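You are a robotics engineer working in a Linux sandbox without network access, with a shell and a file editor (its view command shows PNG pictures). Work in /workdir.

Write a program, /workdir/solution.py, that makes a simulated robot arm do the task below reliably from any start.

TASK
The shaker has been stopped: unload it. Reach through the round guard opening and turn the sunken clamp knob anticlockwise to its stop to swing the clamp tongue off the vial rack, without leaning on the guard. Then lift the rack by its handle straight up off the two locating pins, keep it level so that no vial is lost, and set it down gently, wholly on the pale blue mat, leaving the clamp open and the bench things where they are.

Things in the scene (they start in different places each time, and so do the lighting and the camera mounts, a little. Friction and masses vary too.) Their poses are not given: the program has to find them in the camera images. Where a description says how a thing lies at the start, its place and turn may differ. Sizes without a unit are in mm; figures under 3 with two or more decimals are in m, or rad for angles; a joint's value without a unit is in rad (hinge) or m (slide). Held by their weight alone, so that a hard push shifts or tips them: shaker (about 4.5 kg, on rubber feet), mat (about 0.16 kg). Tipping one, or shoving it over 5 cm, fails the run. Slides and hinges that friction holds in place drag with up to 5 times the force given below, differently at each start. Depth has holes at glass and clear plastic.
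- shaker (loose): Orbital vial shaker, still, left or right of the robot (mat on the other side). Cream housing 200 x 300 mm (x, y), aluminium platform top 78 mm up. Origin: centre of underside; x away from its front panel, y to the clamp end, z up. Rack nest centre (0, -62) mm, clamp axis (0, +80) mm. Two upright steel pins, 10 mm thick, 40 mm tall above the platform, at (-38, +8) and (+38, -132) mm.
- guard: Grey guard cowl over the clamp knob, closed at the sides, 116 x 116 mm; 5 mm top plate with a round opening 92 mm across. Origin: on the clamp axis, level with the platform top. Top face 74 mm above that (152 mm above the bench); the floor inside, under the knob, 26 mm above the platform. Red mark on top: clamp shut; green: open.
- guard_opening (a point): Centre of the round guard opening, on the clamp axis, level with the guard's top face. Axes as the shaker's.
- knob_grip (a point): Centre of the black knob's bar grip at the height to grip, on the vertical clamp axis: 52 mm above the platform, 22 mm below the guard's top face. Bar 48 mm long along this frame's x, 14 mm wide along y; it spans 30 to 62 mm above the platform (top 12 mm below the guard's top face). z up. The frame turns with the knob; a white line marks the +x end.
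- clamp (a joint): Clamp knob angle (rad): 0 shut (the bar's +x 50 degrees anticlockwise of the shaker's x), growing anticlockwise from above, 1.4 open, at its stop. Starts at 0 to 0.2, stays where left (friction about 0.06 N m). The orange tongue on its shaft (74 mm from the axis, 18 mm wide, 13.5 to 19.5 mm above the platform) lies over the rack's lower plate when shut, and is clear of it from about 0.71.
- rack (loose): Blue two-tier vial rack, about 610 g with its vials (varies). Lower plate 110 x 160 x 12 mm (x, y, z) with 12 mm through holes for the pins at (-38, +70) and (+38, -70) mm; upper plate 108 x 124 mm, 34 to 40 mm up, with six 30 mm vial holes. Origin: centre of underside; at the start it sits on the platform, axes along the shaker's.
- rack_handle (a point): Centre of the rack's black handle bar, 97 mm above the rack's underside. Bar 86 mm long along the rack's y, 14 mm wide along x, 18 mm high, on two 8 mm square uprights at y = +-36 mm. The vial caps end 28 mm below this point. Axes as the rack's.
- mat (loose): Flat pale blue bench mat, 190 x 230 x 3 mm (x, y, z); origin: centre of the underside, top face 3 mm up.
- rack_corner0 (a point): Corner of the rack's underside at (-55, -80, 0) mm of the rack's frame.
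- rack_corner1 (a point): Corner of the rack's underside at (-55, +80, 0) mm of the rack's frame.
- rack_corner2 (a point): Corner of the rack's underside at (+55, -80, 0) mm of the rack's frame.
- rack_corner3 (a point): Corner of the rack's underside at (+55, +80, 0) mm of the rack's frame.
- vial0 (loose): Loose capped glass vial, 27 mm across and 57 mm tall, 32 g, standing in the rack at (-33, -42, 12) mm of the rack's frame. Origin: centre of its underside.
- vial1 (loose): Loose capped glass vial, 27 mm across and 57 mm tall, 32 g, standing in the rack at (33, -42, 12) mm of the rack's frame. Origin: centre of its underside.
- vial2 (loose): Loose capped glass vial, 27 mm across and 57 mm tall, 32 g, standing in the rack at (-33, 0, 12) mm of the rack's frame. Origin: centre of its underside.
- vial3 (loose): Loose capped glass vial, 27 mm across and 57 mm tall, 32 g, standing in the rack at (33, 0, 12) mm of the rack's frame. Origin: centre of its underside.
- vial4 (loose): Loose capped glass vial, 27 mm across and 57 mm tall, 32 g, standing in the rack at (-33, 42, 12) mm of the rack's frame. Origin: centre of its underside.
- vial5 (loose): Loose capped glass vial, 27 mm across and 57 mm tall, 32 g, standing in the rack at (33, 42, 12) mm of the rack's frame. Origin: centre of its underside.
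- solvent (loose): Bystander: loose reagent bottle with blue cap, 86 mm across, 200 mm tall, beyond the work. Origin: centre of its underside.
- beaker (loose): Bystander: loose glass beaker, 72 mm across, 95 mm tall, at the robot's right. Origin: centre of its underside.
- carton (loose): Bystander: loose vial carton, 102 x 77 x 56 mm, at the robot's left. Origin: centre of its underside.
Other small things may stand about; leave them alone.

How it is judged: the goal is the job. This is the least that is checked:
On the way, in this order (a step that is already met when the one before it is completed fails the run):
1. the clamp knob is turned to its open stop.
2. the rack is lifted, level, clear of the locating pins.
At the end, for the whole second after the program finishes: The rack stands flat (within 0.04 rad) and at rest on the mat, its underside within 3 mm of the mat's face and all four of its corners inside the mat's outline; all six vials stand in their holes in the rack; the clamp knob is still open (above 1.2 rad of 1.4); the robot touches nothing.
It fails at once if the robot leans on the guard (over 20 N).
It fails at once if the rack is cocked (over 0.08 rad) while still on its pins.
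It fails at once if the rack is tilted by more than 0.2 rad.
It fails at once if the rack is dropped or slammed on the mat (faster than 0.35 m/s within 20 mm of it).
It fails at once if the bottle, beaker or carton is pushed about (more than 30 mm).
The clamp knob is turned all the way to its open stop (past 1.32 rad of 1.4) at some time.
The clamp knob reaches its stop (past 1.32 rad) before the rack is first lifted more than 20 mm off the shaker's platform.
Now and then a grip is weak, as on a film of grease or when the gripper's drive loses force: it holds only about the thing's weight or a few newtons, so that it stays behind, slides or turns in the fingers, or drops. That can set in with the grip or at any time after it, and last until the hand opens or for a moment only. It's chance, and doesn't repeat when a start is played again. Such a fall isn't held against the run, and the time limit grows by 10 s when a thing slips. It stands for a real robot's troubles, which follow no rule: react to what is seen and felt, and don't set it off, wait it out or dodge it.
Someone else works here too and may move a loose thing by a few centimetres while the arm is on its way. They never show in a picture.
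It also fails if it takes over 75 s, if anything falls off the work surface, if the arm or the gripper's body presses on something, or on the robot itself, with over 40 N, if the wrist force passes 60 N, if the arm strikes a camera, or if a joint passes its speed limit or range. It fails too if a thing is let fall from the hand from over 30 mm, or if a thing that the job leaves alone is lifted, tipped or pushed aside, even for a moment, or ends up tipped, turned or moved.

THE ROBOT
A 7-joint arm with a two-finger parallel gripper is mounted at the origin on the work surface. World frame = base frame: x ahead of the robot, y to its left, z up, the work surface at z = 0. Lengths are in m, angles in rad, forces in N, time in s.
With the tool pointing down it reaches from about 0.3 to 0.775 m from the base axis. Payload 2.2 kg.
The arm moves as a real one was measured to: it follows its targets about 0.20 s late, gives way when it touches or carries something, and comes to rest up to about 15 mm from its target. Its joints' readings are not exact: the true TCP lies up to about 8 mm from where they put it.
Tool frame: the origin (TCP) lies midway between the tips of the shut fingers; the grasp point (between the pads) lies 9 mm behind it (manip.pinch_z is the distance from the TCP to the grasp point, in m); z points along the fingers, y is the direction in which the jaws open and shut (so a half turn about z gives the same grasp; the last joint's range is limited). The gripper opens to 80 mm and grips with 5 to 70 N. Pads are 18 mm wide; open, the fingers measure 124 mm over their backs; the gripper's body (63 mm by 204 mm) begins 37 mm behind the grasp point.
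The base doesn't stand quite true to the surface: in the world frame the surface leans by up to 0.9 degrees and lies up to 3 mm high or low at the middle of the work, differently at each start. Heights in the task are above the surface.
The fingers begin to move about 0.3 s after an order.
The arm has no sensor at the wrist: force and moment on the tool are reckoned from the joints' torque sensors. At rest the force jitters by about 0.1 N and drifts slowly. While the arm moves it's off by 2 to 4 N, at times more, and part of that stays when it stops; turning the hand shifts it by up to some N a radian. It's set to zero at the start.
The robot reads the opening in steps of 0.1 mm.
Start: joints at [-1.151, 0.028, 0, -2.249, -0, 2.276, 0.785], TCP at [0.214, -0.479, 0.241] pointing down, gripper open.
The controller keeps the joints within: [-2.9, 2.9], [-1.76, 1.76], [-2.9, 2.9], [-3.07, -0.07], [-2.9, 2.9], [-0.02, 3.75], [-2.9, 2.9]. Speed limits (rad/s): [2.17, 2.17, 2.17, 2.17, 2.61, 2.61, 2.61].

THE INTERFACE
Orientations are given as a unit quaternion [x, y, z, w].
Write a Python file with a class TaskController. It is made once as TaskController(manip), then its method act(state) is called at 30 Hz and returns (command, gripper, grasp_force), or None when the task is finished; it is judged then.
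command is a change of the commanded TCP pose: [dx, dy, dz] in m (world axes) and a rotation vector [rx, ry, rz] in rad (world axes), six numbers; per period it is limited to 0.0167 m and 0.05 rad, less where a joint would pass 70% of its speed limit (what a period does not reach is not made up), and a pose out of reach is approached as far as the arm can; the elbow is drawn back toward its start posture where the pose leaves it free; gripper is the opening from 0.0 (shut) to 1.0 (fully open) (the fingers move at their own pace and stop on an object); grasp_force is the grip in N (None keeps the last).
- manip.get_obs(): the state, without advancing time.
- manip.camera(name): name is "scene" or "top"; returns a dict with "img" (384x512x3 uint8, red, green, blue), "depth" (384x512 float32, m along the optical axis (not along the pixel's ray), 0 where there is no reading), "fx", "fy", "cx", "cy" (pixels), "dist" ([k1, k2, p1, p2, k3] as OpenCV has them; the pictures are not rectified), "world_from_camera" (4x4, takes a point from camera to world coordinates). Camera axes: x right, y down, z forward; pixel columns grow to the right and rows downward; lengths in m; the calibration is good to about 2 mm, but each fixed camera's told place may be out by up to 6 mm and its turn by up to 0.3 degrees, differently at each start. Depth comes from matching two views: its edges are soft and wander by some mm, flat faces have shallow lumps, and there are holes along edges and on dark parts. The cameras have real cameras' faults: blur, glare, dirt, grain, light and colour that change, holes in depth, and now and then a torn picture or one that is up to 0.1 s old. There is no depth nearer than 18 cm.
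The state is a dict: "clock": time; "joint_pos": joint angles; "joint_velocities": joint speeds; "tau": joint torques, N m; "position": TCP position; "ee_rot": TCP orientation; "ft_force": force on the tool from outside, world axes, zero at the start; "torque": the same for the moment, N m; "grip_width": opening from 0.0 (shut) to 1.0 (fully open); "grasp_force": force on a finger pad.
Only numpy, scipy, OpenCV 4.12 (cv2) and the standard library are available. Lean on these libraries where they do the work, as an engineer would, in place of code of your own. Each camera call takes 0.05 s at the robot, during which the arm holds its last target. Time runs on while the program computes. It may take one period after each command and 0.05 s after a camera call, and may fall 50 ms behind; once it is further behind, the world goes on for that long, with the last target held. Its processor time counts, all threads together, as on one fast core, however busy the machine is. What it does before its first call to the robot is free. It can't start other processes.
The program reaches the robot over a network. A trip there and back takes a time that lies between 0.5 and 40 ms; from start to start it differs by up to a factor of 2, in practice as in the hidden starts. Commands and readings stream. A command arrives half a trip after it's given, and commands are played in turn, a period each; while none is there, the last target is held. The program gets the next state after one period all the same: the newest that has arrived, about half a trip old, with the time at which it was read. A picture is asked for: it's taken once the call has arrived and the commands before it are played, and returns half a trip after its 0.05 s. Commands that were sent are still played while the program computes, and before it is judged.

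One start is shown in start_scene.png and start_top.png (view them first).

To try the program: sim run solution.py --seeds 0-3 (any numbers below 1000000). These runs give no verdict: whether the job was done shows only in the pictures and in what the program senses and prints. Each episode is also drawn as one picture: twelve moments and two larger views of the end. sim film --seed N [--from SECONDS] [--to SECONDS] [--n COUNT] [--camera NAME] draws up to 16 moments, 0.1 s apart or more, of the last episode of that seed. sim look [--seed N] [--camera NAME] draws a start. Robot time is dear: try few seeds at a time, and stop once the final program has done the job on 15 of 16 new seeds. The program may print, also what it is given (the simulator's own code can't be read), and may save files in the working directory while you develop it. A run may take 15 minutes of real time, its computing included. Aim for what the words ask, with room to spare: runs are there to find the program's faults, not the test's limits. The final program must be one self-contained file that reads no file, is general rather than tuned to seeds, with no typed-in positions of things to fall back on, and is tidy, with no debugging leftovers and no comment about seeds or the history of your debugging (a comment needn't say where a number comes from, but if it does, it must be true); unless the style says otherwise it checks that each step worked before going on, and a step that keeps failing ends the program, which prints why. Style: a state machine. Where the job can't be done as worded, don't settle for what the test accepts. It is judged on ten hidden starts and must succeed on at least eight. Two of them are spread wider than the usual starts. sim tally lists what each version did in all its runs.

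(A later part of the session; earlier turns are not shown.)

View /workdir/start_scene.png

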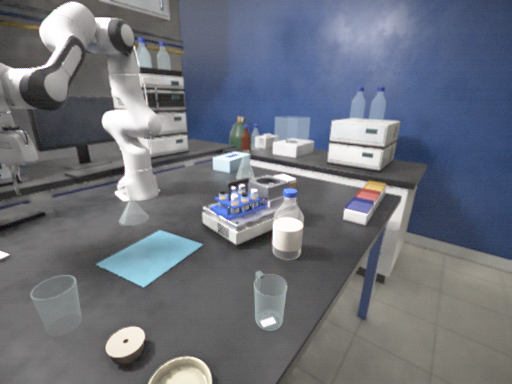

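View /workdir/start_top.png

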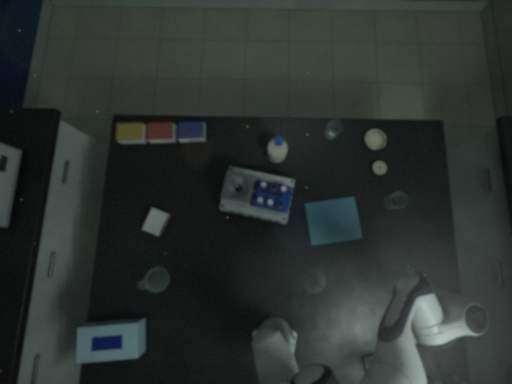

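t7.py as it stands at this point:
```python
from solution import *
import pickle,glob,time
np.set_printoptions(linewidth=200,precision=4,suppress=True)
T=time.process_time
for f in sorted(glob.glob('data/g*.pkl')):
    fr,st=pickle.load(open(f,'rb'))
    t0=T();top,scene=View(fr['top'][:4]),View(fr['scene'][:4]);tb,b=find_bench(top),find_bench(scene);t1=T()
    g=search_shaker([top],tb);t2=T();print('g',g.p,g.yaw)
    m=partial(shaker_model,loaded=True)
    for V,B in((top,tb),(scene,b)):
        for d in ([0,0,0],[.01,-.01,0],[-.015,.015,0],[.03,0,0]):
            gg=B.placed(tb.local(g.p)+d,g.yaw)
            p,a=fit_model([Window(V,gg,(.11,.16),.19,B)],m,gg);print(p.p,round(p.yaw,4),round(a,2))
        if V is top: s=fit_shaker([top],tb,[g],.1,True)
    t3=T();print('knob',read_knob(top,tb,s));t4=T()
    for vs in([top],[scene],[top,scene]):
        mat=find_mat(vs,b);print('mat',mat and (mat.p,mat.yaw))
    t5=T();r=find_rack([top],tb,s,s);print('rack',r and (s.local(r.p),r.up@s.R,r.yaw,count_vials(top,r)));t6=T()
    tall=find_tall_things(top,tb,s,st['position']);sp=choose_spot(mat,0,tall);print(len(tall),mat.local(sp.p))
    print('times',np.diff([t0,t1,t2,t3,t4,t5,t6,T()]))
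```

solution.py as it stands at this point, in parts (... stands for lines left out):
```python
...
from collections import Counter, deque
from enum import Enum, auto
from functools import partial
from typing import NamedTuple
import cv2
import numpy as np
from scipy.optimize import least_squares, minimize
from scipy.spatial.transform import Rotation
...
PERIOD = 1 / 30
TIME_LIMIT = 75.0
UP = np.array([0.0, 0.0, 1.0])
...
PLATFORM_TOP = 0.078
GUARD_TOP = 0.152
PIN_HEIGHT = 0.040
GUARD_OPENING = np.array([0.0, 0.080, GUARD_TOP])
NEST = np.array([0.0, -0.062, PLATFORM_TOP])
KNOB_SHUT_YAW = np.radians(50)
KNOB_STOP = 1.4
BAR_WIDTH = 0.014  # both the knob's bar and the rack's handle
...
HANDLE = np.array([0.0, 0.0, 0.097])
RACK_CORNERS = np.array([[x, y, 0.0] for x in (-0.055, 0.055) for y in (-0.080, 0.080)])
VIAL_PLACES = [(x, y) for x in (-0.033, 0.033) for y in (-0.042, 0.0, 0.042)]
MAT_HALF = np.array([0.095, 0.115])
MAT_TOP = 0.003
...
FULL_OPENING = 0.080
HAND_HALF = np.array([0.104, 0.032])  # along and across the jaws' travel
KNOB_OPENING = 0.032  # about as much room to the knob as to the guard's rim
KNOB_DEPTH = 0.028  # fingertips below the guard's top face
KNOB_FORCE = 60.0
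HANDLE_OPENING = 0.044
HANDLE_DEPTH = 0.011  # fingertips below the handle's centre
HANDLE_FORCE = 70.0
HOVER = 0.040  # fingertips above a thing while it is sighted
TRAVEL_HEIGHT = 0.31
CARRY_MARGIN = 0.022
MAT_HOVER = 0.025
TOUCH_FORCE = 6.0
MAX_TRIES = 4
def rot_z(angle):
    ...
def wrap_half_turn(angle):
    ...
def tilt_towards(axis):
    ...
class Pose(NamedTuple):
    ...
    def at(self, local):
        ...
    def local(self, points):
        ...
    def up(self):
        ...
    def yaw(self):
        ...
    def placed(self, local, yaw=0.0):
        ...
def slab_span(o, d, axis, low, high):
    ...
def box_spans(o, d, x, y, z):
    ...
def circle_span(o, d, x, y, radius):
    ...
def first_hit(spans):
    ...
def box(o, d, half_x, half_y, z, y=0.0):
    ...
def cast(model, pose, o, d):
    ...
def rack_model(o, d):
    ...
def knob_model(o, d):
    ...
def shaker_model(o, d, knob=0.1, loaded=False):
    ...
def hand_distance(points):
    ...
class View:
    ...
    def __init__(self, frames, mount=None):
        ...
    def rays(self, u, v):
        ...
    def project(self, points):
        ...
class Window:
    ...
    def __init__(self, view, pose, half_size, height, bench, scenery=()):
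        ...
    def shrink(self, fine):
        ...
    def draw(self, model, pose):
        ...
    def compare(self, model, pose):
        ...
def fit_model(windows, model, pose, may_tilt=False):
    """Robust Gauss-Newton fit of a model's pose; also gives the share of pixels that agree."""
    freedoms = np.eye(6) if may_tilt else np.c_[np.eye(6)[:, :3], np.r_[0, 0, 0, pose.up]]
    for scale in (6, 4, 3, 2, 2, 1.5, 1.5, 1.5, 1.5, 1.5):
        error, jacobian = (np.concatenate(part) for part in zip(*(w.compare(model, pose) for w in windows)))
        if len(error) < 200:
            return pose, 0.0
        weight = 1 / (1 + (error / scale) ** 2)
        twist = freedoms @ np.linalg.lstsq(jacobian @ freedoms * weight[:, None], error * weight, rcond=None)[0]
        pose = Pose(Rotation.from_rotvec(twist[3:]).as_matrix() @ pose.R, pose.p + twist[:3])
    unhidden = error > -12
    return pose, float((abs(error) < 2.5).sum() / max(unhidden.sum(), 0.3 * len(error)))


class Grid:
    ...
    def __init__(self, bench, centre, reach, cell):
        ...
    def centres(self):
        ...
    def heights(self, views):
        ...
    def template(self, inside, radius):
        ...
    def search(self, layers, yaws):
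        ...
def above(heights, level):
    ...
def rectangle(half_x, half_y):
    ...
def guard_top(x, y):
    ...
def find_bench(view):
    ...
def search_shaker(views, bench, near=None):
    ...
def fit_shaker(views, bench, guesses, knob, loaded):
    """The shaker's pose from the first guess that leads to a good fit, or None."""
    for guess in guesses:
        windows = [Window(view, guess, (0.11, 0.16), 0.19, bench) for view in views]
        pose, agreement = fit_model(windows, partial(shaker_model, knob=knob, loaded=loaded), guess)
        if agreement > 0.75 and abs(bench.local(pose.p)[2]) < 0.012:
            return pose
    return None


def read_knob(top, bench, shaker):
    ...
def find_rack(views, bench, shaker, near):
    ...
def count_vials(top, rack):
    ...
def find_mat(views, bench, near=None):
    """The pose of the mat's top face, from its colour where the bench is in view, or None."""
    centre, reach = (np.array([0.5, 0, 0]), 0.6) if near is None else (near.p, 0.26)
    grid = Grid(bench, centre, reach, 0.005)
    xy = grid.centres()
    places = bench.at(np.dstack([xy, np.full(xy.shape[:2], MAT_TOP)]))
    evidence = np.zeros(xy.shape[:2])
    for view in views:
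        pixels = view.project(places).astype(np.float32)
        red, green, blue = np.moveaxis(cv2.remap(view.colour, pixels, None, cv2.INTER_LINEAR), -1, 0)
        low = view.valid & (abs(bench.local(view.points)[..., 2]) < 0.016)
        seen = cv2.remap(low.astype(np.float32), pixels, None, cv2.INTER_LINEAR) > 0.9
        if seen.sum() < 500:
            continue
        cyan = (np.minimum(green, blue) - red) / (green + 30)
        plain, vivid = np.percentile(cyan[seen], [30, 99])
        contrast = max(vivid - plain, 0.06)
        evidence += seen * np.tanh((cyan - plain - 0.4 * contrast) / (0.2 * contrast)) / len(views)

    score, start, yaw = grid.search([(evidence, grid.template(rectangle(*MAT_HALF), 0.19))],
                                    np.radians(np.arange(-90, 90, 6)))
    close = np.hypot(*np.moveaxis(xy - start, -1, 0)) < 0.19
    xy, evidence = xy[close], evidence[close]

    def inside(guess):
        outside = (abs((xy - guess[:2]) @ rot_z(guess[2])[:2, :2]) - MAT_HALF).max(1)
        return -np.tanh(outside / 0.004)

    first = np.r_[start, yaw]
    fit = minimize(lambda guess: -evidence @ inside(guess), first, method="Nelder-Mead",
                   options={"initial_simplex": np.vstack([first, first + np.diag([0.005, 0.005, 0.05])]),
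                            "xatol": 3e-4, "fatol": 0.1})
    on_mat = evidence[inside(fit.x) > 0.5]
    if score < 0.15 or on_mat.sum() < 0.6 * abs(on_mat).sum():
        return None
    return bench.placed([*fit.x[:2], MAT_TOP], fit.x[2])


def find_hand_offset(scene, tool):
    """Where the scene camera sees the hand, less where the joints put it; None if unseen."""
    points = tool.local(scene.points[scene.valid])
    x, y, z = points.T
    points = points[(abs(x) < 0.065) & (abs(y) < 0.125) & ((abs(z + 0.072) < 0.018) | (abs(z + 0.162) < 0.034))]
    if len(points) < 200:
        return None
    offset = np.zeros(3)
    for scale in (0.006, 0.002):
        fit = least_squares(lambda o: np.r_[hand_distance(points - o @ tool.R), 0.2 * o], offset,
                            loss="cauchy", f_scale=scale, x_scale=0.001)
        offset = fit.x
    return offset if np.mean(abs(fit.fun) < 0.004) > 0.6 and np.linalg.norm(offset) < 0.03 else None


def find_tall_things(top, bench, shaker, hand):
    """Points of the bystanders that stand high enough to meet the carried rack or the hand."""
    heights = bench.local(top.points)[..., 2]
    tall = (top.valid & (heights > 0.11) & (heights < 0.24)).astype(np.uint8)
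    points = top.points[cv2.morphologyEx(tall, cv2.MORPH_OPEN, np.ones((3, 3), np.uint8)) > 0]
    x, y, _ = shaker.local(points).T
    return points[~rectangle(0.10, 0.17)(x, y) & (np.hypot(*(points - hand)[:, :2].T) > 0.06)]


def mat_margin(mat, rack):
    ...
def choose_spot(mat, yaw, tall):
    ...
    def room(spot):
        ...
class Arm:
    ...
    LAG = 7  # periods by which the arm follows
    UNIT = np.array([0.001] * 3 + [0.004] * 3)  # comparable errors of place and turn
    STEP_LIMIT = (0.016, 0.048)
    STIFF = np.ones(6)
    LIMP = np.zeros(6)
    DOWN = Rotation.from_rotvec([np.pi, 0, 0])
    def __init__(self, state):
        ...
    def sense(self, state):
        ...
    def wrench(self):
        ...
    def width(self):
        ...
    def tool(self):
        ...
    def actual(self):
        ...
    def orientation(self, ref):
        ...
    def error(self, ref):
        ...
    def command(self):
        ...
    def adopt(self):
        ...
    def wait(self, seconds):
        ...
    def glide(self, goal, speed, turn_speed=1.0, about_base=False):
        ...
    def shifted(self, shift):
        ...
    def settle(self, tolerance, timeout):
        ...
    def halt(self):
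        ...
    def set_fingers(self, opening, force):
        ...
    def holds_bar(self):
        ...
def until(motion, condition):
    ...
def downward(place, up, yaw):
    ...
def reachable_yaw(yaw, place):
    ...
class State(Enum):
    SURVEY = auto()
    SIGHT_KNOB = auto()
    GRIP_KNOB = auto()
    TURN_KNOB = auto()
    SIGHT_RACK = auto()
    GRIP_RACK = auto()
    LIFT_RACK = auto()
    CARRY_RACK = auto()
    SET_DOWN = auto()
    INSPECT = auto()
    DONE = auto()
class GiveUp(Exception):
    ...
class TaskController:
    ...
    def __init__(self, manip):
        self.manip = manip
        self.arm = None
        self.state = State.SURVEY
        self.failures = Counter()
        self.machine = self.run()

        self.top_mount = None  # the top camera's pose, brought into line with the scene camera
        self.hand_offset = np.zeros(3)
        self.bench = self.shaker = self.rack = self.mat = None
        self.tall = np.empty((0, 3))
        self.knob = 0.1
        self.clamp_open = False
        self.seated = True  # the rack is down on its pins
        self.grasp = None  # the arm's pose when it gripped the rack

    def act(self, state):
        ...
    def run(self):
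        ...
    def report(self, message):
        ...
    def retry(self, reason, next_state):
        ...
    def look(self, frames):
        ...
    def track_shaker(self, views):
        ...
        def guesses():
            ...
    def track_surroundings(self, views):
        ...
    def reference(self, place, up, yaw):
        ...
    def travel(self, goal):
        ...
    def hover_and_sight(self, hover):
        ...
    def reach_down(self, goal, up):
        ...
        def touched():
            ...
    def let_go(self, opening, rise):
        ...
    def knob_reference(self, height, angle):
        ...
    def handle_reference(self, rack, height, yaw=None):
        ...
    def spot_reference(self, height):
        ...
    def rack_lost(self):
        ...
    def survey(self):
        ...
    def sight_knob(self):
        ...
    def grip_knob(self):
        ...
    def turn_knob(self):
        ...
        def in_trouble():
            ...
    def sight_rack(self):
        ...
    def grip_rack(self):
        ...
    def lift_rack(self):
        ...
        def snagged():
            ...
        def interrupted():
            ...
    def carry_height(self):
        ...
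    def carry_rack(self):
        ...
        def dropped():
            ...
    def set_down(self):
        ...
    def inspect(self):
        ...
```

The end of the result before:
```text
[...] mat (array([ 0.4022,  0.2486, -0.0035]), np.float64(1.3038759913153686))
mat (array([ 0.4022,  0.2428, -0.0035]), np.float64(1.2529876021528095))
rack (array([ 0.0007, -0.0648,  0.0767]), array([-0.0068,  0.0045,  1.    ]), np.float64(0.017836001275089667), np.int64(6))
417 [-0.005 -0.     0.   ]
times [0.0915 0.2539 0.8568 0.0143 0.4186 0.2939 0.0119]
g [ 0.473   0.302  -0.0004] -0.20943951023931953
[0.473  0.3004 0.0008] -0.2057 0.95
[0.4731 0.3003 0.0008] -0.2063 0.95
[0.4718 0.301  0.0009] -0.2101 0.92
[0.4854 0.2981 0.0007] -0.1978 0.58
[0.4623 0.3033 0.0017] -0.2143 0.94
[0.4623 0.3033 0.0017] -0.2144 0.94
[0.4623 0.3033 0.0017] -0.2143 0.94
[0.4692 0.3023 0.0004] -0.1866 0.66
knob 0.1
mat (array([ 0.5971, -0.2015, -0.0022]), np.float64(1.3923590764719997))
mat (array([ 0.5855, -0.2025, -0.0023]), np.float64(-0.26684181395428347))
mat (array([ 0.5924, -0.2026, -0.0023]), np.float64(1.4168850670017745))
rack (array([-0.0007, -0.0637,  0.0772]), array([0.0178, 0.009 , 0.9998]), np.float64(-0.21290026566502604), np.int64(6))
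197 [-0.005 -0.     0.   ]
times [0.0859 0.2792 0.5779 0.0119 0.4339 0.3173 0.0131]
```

```bash
cd /workdir; cat > t8.py <<'E'
from solution import *
import pickle,glob
ims=[]
old=Grid.search
def s(self,layers,yaws):
    r=old(self,layers,yaws);print(r);ims.append(np.clip(128+127*layers[0][0],0,255).astype(np.uint8));return r
Grid.search=s
for f in sorted(glob.glob('data/g*.pkl')):
    fr,st=pickle.load(open(f,'rb'))
    top,scene=View(fr['top'][:4]),View(fr['scene'][:4]);tb,b=find_bench(top),find_bench(scene)
    find_mat([top],tb);find_mat([scene],b)
cv2.imwrite('o.png',cv2.resize(np.vstack([np.hstack(ims[0::2]),np.hstack(ims[1::2])]),None,fx=2,fy=2))
E
python3 t8.py
```

View /workdir/o.png

```text
(np.float32(0.7286121), array([0.60003061, 0.34999052]), np.float64(-1.5707963267948966))
(np.float32(0.42211702), array([0.61000917, 0.27999823]), np.float64(-1.5707963267948966))
(np.float32(0.7140009), array([ 0.52500284, -0.21506511]), np.float64(-1.4660765716752369))
(np.float32(0.7994302), array([ 0.52007552, -0.2501721 ]), np.float64(0.10471975511965978))
(np.float32(0.7100873), array([0.40509742, 0.27000955]), np.float64(1.361356816555577))
(np.float32(0.73078525), array([0.40515008, 0.27003064]), np.float64(1.361356816555577))
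(np.float32(0.7281872), array([ 0.60502733, -0.1749465 ]), np.float64(1.2566370614359172))
(np.float32(0.7698813), array([ 0.58501066, -0.19994872]), np.float64(-0.3141592653589793))
```

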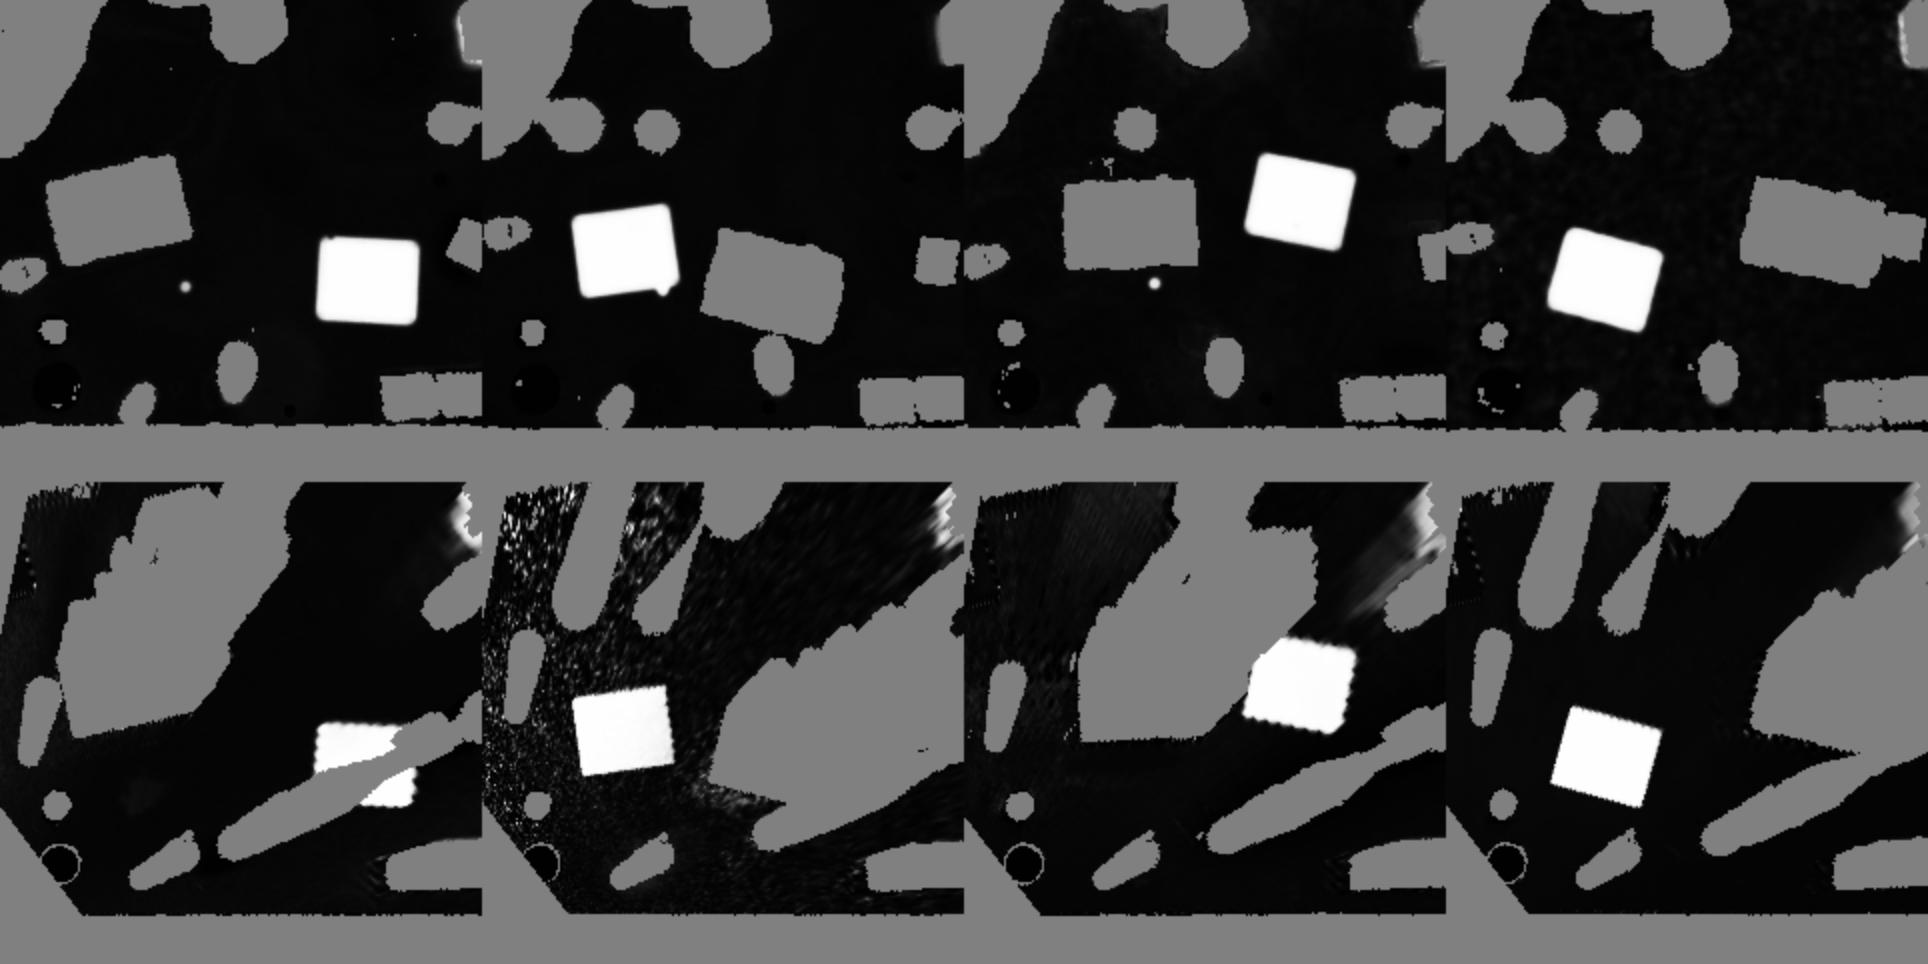

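```bash
cd /workdir; python3 - <<'E'
s=open('solution.py').read()
s=s.replace('''        cyan = (np.minimum(green, blue) - red) / (green + 30)
        plain, vivid = np.percentile(cyan[seen], [30, 99])
        contrast = max(vivid - plain, 0.06)
        evidence += seen * np.tanh((cyan - plain - 0.4 * contrast) / (0.2 * contrast)) / len(views)
''','''        cyan = np.minimum(green, blue) - red
        plain, vivid = np.percentile(cyan[seen], [30, 98])
        evidence += seen * (2 * ((cyan - plain) / max(vivid - plain, 10)).clip(0, 1) - 1) / len(views)
''')
s=s.replace('''    if score < 0.15 or on_mat.sum() < 0.6 * abs(on_mat).sum():''','''    if score < 0.12 or on_mat.sum() < 0.5 * abs(on_mat).sum():''')
s=s.replace('''    for scale in (6, 4, 3, 2, 2, 1.5, 1.5, 1.5, 1.5, 1.5):
''','''    for step in range(20):
''')
s=s.replace('''        weight = 1 / (1 + (error / scale) ** 2)
        twist = freedoms @ np.linalg.lstsq(jacobian @ freedoms * weight[:, None], error * weight, rcond=None)[0]
        pose = Pose(Rotation.from_rotvec(twist[3:]).as_matrix() @ pose.R, pose.p + twist[:3])
''','''        weight = 1 / (1 + (error / max(6 - 0.7 * step, 2)) ** 2)
        twist = freedoms @ np.linalg.lstsq(jacobian @ freedoms * weight[:, None], error * weight, rcond=None)[0]
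        twist *= 1.5  # down-weighting the large errors makes the plain step too short
        pose = Pose(Rotation.from_rotvec(twist[3:]).as_matrix() @ pose.R, pose.p + twist[:3])
        if step > 5 and np.linalg.norm(twist * [1, 1, 1, 0.1, 0.1, 0.1]) < 2e-4:
            break
''')
s=s.replace("agreement > 0.75 and","agreement > 0.82 and")
s=s.replace("(heights > 0.11) & (heights < 0.24))","(heights > 0.11) & (heights < 0.24) & (np.hypot(*top.points.T[:2]).T < 0.95))")
open('solution.py','w').write(s)
E
OMP_NUM_THREADS=1 python3 t7.py
cat > devtail.py <<'E'

# ---- development wrapper
import pickle, time, os
_Base=TaskController
np.set_printoptions(precision=1,suppress=True,linewidth=200)
_fm=fit_model
AG=[]
def fit_model(*a,**k):
    r=_fm(*a,**k); AG.append(round(r[1],2)); return r
class TaskController(_Base):
    def __init__(s,m):
        super().__init__(m); s.log=[]; s.last=None; s.n=0; s.tag=None; s.frames=[]
    def look(s,frames):
        V=super().look(frames)
        s.frames.append((s.state.name,s.arm.state,[dict(K=v.K,dist=v.dist,R=v.pose.R,p=v.pose.p,img=v.colour.astype(np.uint8),depth=(v.depth*1e4).clip(0,65000).astype(np.uint16)) for v in V]))
        return V
    def inject(s,st,r): return r
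    def act(s,st):
        r=super().act(st); a=s.arm
        if r is not None: r=s.inject(st,r)
        s.log.append((st,s.state.name,a.ref.copy(),a.trim.copy(),a.actual))
        if s.state!=s.last or r is None:
            if s.shaker is not None and s.mat is not None:
                if s.tag is None: s.tag='%d_%d'%tuple(s.shaker.p[:2]*1000); print('tag',s.tag)
                tip=a.tool.p+s.hand_offset
                print('%5.1f %-10s'%(st['clock'],s.state.name),'off',s.hand_offset*1e3,'shk',s.shaker.p*1e3,'%.3f'%s.shaker.yaw,'mat',s.mat.p[:2]*1e3,'%.2f'%s.mat.yaw,
                  'tipK',(s.shaker.local(tip)-GUARD_OPENING)*1e3,'tipH',(s.rack.local(tip)-HANDLE)*1e3,'w %.1f f %.0f knob %.3f'%(a.width*1e3,st['grasp_force'],s.knob),AG); AG.clear()
            s.last=s.state
        if r is None:
            if s.rack is not None: print('rack in mat',s.mat.local(s.rack.p)*1e3,'margin %.1f'%(1e3*mat_margin(s.mat,s.rack)))
            pickle.dump((s.log,s.frames[:25],{k:(tuple(v) if isinstance(v,Pose) else v) for k,v in vars(s).items() if k in('bench','shaker','rack','mat','hand_offset','tall')}),open(f'/workdir/data/r{s.tag}.pkl','wb'))
        return r
E
cat > show.py <<'E'
import pickle,sys,numpy as np
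np.set_printoptions(precision=1,suppress=True,linewidth=220,floatmode='fixed')
log,_,_=pickle.load(open(f'data/r{sys.argv[1]}.pkl','rb'));a,b,n=float(sys.argv[2]),float(sys.argv[3]),int(sys.argv[4])
for st,name,ref,trim,act in [l for l in log if a<=l[0]['clock']<=b][::n]:
    f=lambda v,w=6:''.join('%*.1f'%(w,x) for x in v)
    print('%5.2f %-9s'%(st['clock'],name[:9]),f(act[:3]*1e3,7),'%6.3f'%act[5],'|e',f((act-ref)*1e3),'|t',f(trim*1e3,5),'|F',f(st['ft_force']),'%5.2f'%st['torque'][2],'w%.1f f%.0f'%(st['grip_width']*80,st['grasp_force']))
E
cat solution.py devtail.py > dev.py
```

```text
g [ 0.417  -0.293  -0.0013] 0.20943951023931953
[ 0.4201 -0.2891 -0.0012] 0.2288 0.97
[ 0.4201 -0.2891 -0.0012] 0.2287 0.97
[ 0.4201 -0.2891 -0.0012] 0.2288 0.97
[ 0.4201 -0.2891 -0.0012] 0.2287 0.97
[ 0.4231 -0.2996 -0.0013] 0.2238 0.96
[ 0.4231 -0.2996 -0.0013] 0.2239 0.96
[ 0.4231 -0.2996 -0.0013] 0.2238 0.96
[ 0.4231 -0.2996 -0.0013] 0.2239 0.96
knob 0.25
mat (array([0.5981, 0.3177, 0.0004]), np.float64(-0.0522671326752743))
mat (array([0.6042, 0.3084, 0.0003]), np.float64(-0.04585067884669385))
mat (array([0.6007, 0.3146, 0.0004]), np.float64(-0.05544187648651381))
rack (array([ 0.0011, -0.0636,  0.0769]), array([-0.0171, -0.0075,  0.9998]), np.float64(0.23379810364816261), np.int64(6))
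227 [0. 0. 0.]
times [0.0945 0.231  0.6846 0.0163 0.3649 0.2702 0.0104]
g [0.606  0.1199 0.0076] -0.20943951023931956
[0.602  0.1203 0.0066] -0.248 0.97
[0.602  0.1203 0.0066] -0.248 0.97
[0.602  0.1203 0.0066] -0.248 0.97
[0.6022 0.1203 0.0066] -0.2471 0.97
[0.5982 0.1167 0.0121] -0.2464 0.95
[0.5982 0.1167 0.0121] -0.2464 0.95
[0.5982 0.1167 0.0121] -0.2464 0.95
[0.5982 0.1167 0.012 ] -0.2468 0.96
knob 0.15000000000000002
mat (array([ 0.5235, -0.2429,  0.0116]), np.float64(0.13333523807173864))
mat (array([ 0.5201, -0.2498,  0.0115]), np.float64(0.13618938571504013))
mat (array([ 0.5215, -0.2473,  0.0115]), np.float64(0.13498168851845235))
rack (array([-0.0002, -0.0613,  0.078 ]), array([ 0.0084, -0.015 ,  0.9999]), np.float64(-0.24293488957469453), np.int64(6))
260 [0. 0. 0.]
times [0.097  0.2476 0.5007 0.0128 0.3368 0.2534 0.0112]
g [ 0.4521 -0.174  -0.0041] 0.0
[ 0.4548 -0.1747 -0.0033] 0.0419 0.95
[ 0.4548 -0.1747 -0.0033] 0.0418 0.95
[ 0.4548 -0.1747 -0.0033] 0.0418 0.95
[ 0.4548 -0.1747 -0.0033] 0.0417 0.95
[ 0.4548 -0.1721 -0.0076] 0.0442 0.97
[ 0.4548 -0.1721 -0.0076] 0.0442 0.97
[ 0.4548 -0.1721 -0.0076] 0.0442 0.97
[ 0.4548 -0.1721 -0.0076] 0.0442 0.97
knob 0.0
mat (array([ 0.4024,  0.2381, -0.0035]), np.float64(-0.2038094843935395))
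mat (array([ 0.4041,  0.236 , -0.0035]), np.float64(-0.19732169021652923))
mat (array([ 0.4032,  0.2371, -0.0035]), np.float64(-0.20224247020350813))
rack (array([ 0.0007, -0.0649,  0.0766]), array([-0.0068,  0.0046,  1.    ]), np.float64(0.016452307220191698), np.int64(6))
223 [-0.005 -0.    -0.   ]
times [0.0867 0.2458 0.5931 0.0153 0.3599 0.2598 0.0117]
g [ 0.473   0.302  -0.0004] -0.20943951023931953
[0.4731 0.3004 0.0008] -0.2062 0.95
[0.4731 0.3004 0.0008] -0.2062 0.95
[0.4731 0.3004 0.0008] -0.2063 0.95
[0.4731 0.3004 0.0008] -0.2062 0.95
[0.4623 0.3034 0.0017] -0.2148 0.94
[0.4623 0.3034 0.0017] -0.2148 0.94
[0.4623 0.3034 0.0017] -0.2148 0.94
[0.4623 0.3034 0.0017] -0.2148 0.94
knob 0.05
mat (array([ 0.5955, -0.2052, -0.0023]), np.float64(-0.2663934891645893))
mat (array([ 0.5859, -0.2028, -0.0023]), np.float64(-0.2677890824288759))
mat (array([ 0.5895, -0.2037, -0.0023]), np.float64(-0.2680642876562323))
rack (array([-0.0006, -0.0637,  0.0772]), array([0.0167, 0.0082, 0.9998]), np.float64(-0.21127693516723095), np.int64(6))
197 [0. 0. 0.]
times [0.0802 0.2359 0.3689 0.0118 0.3245 0.2489 0.0103]
```

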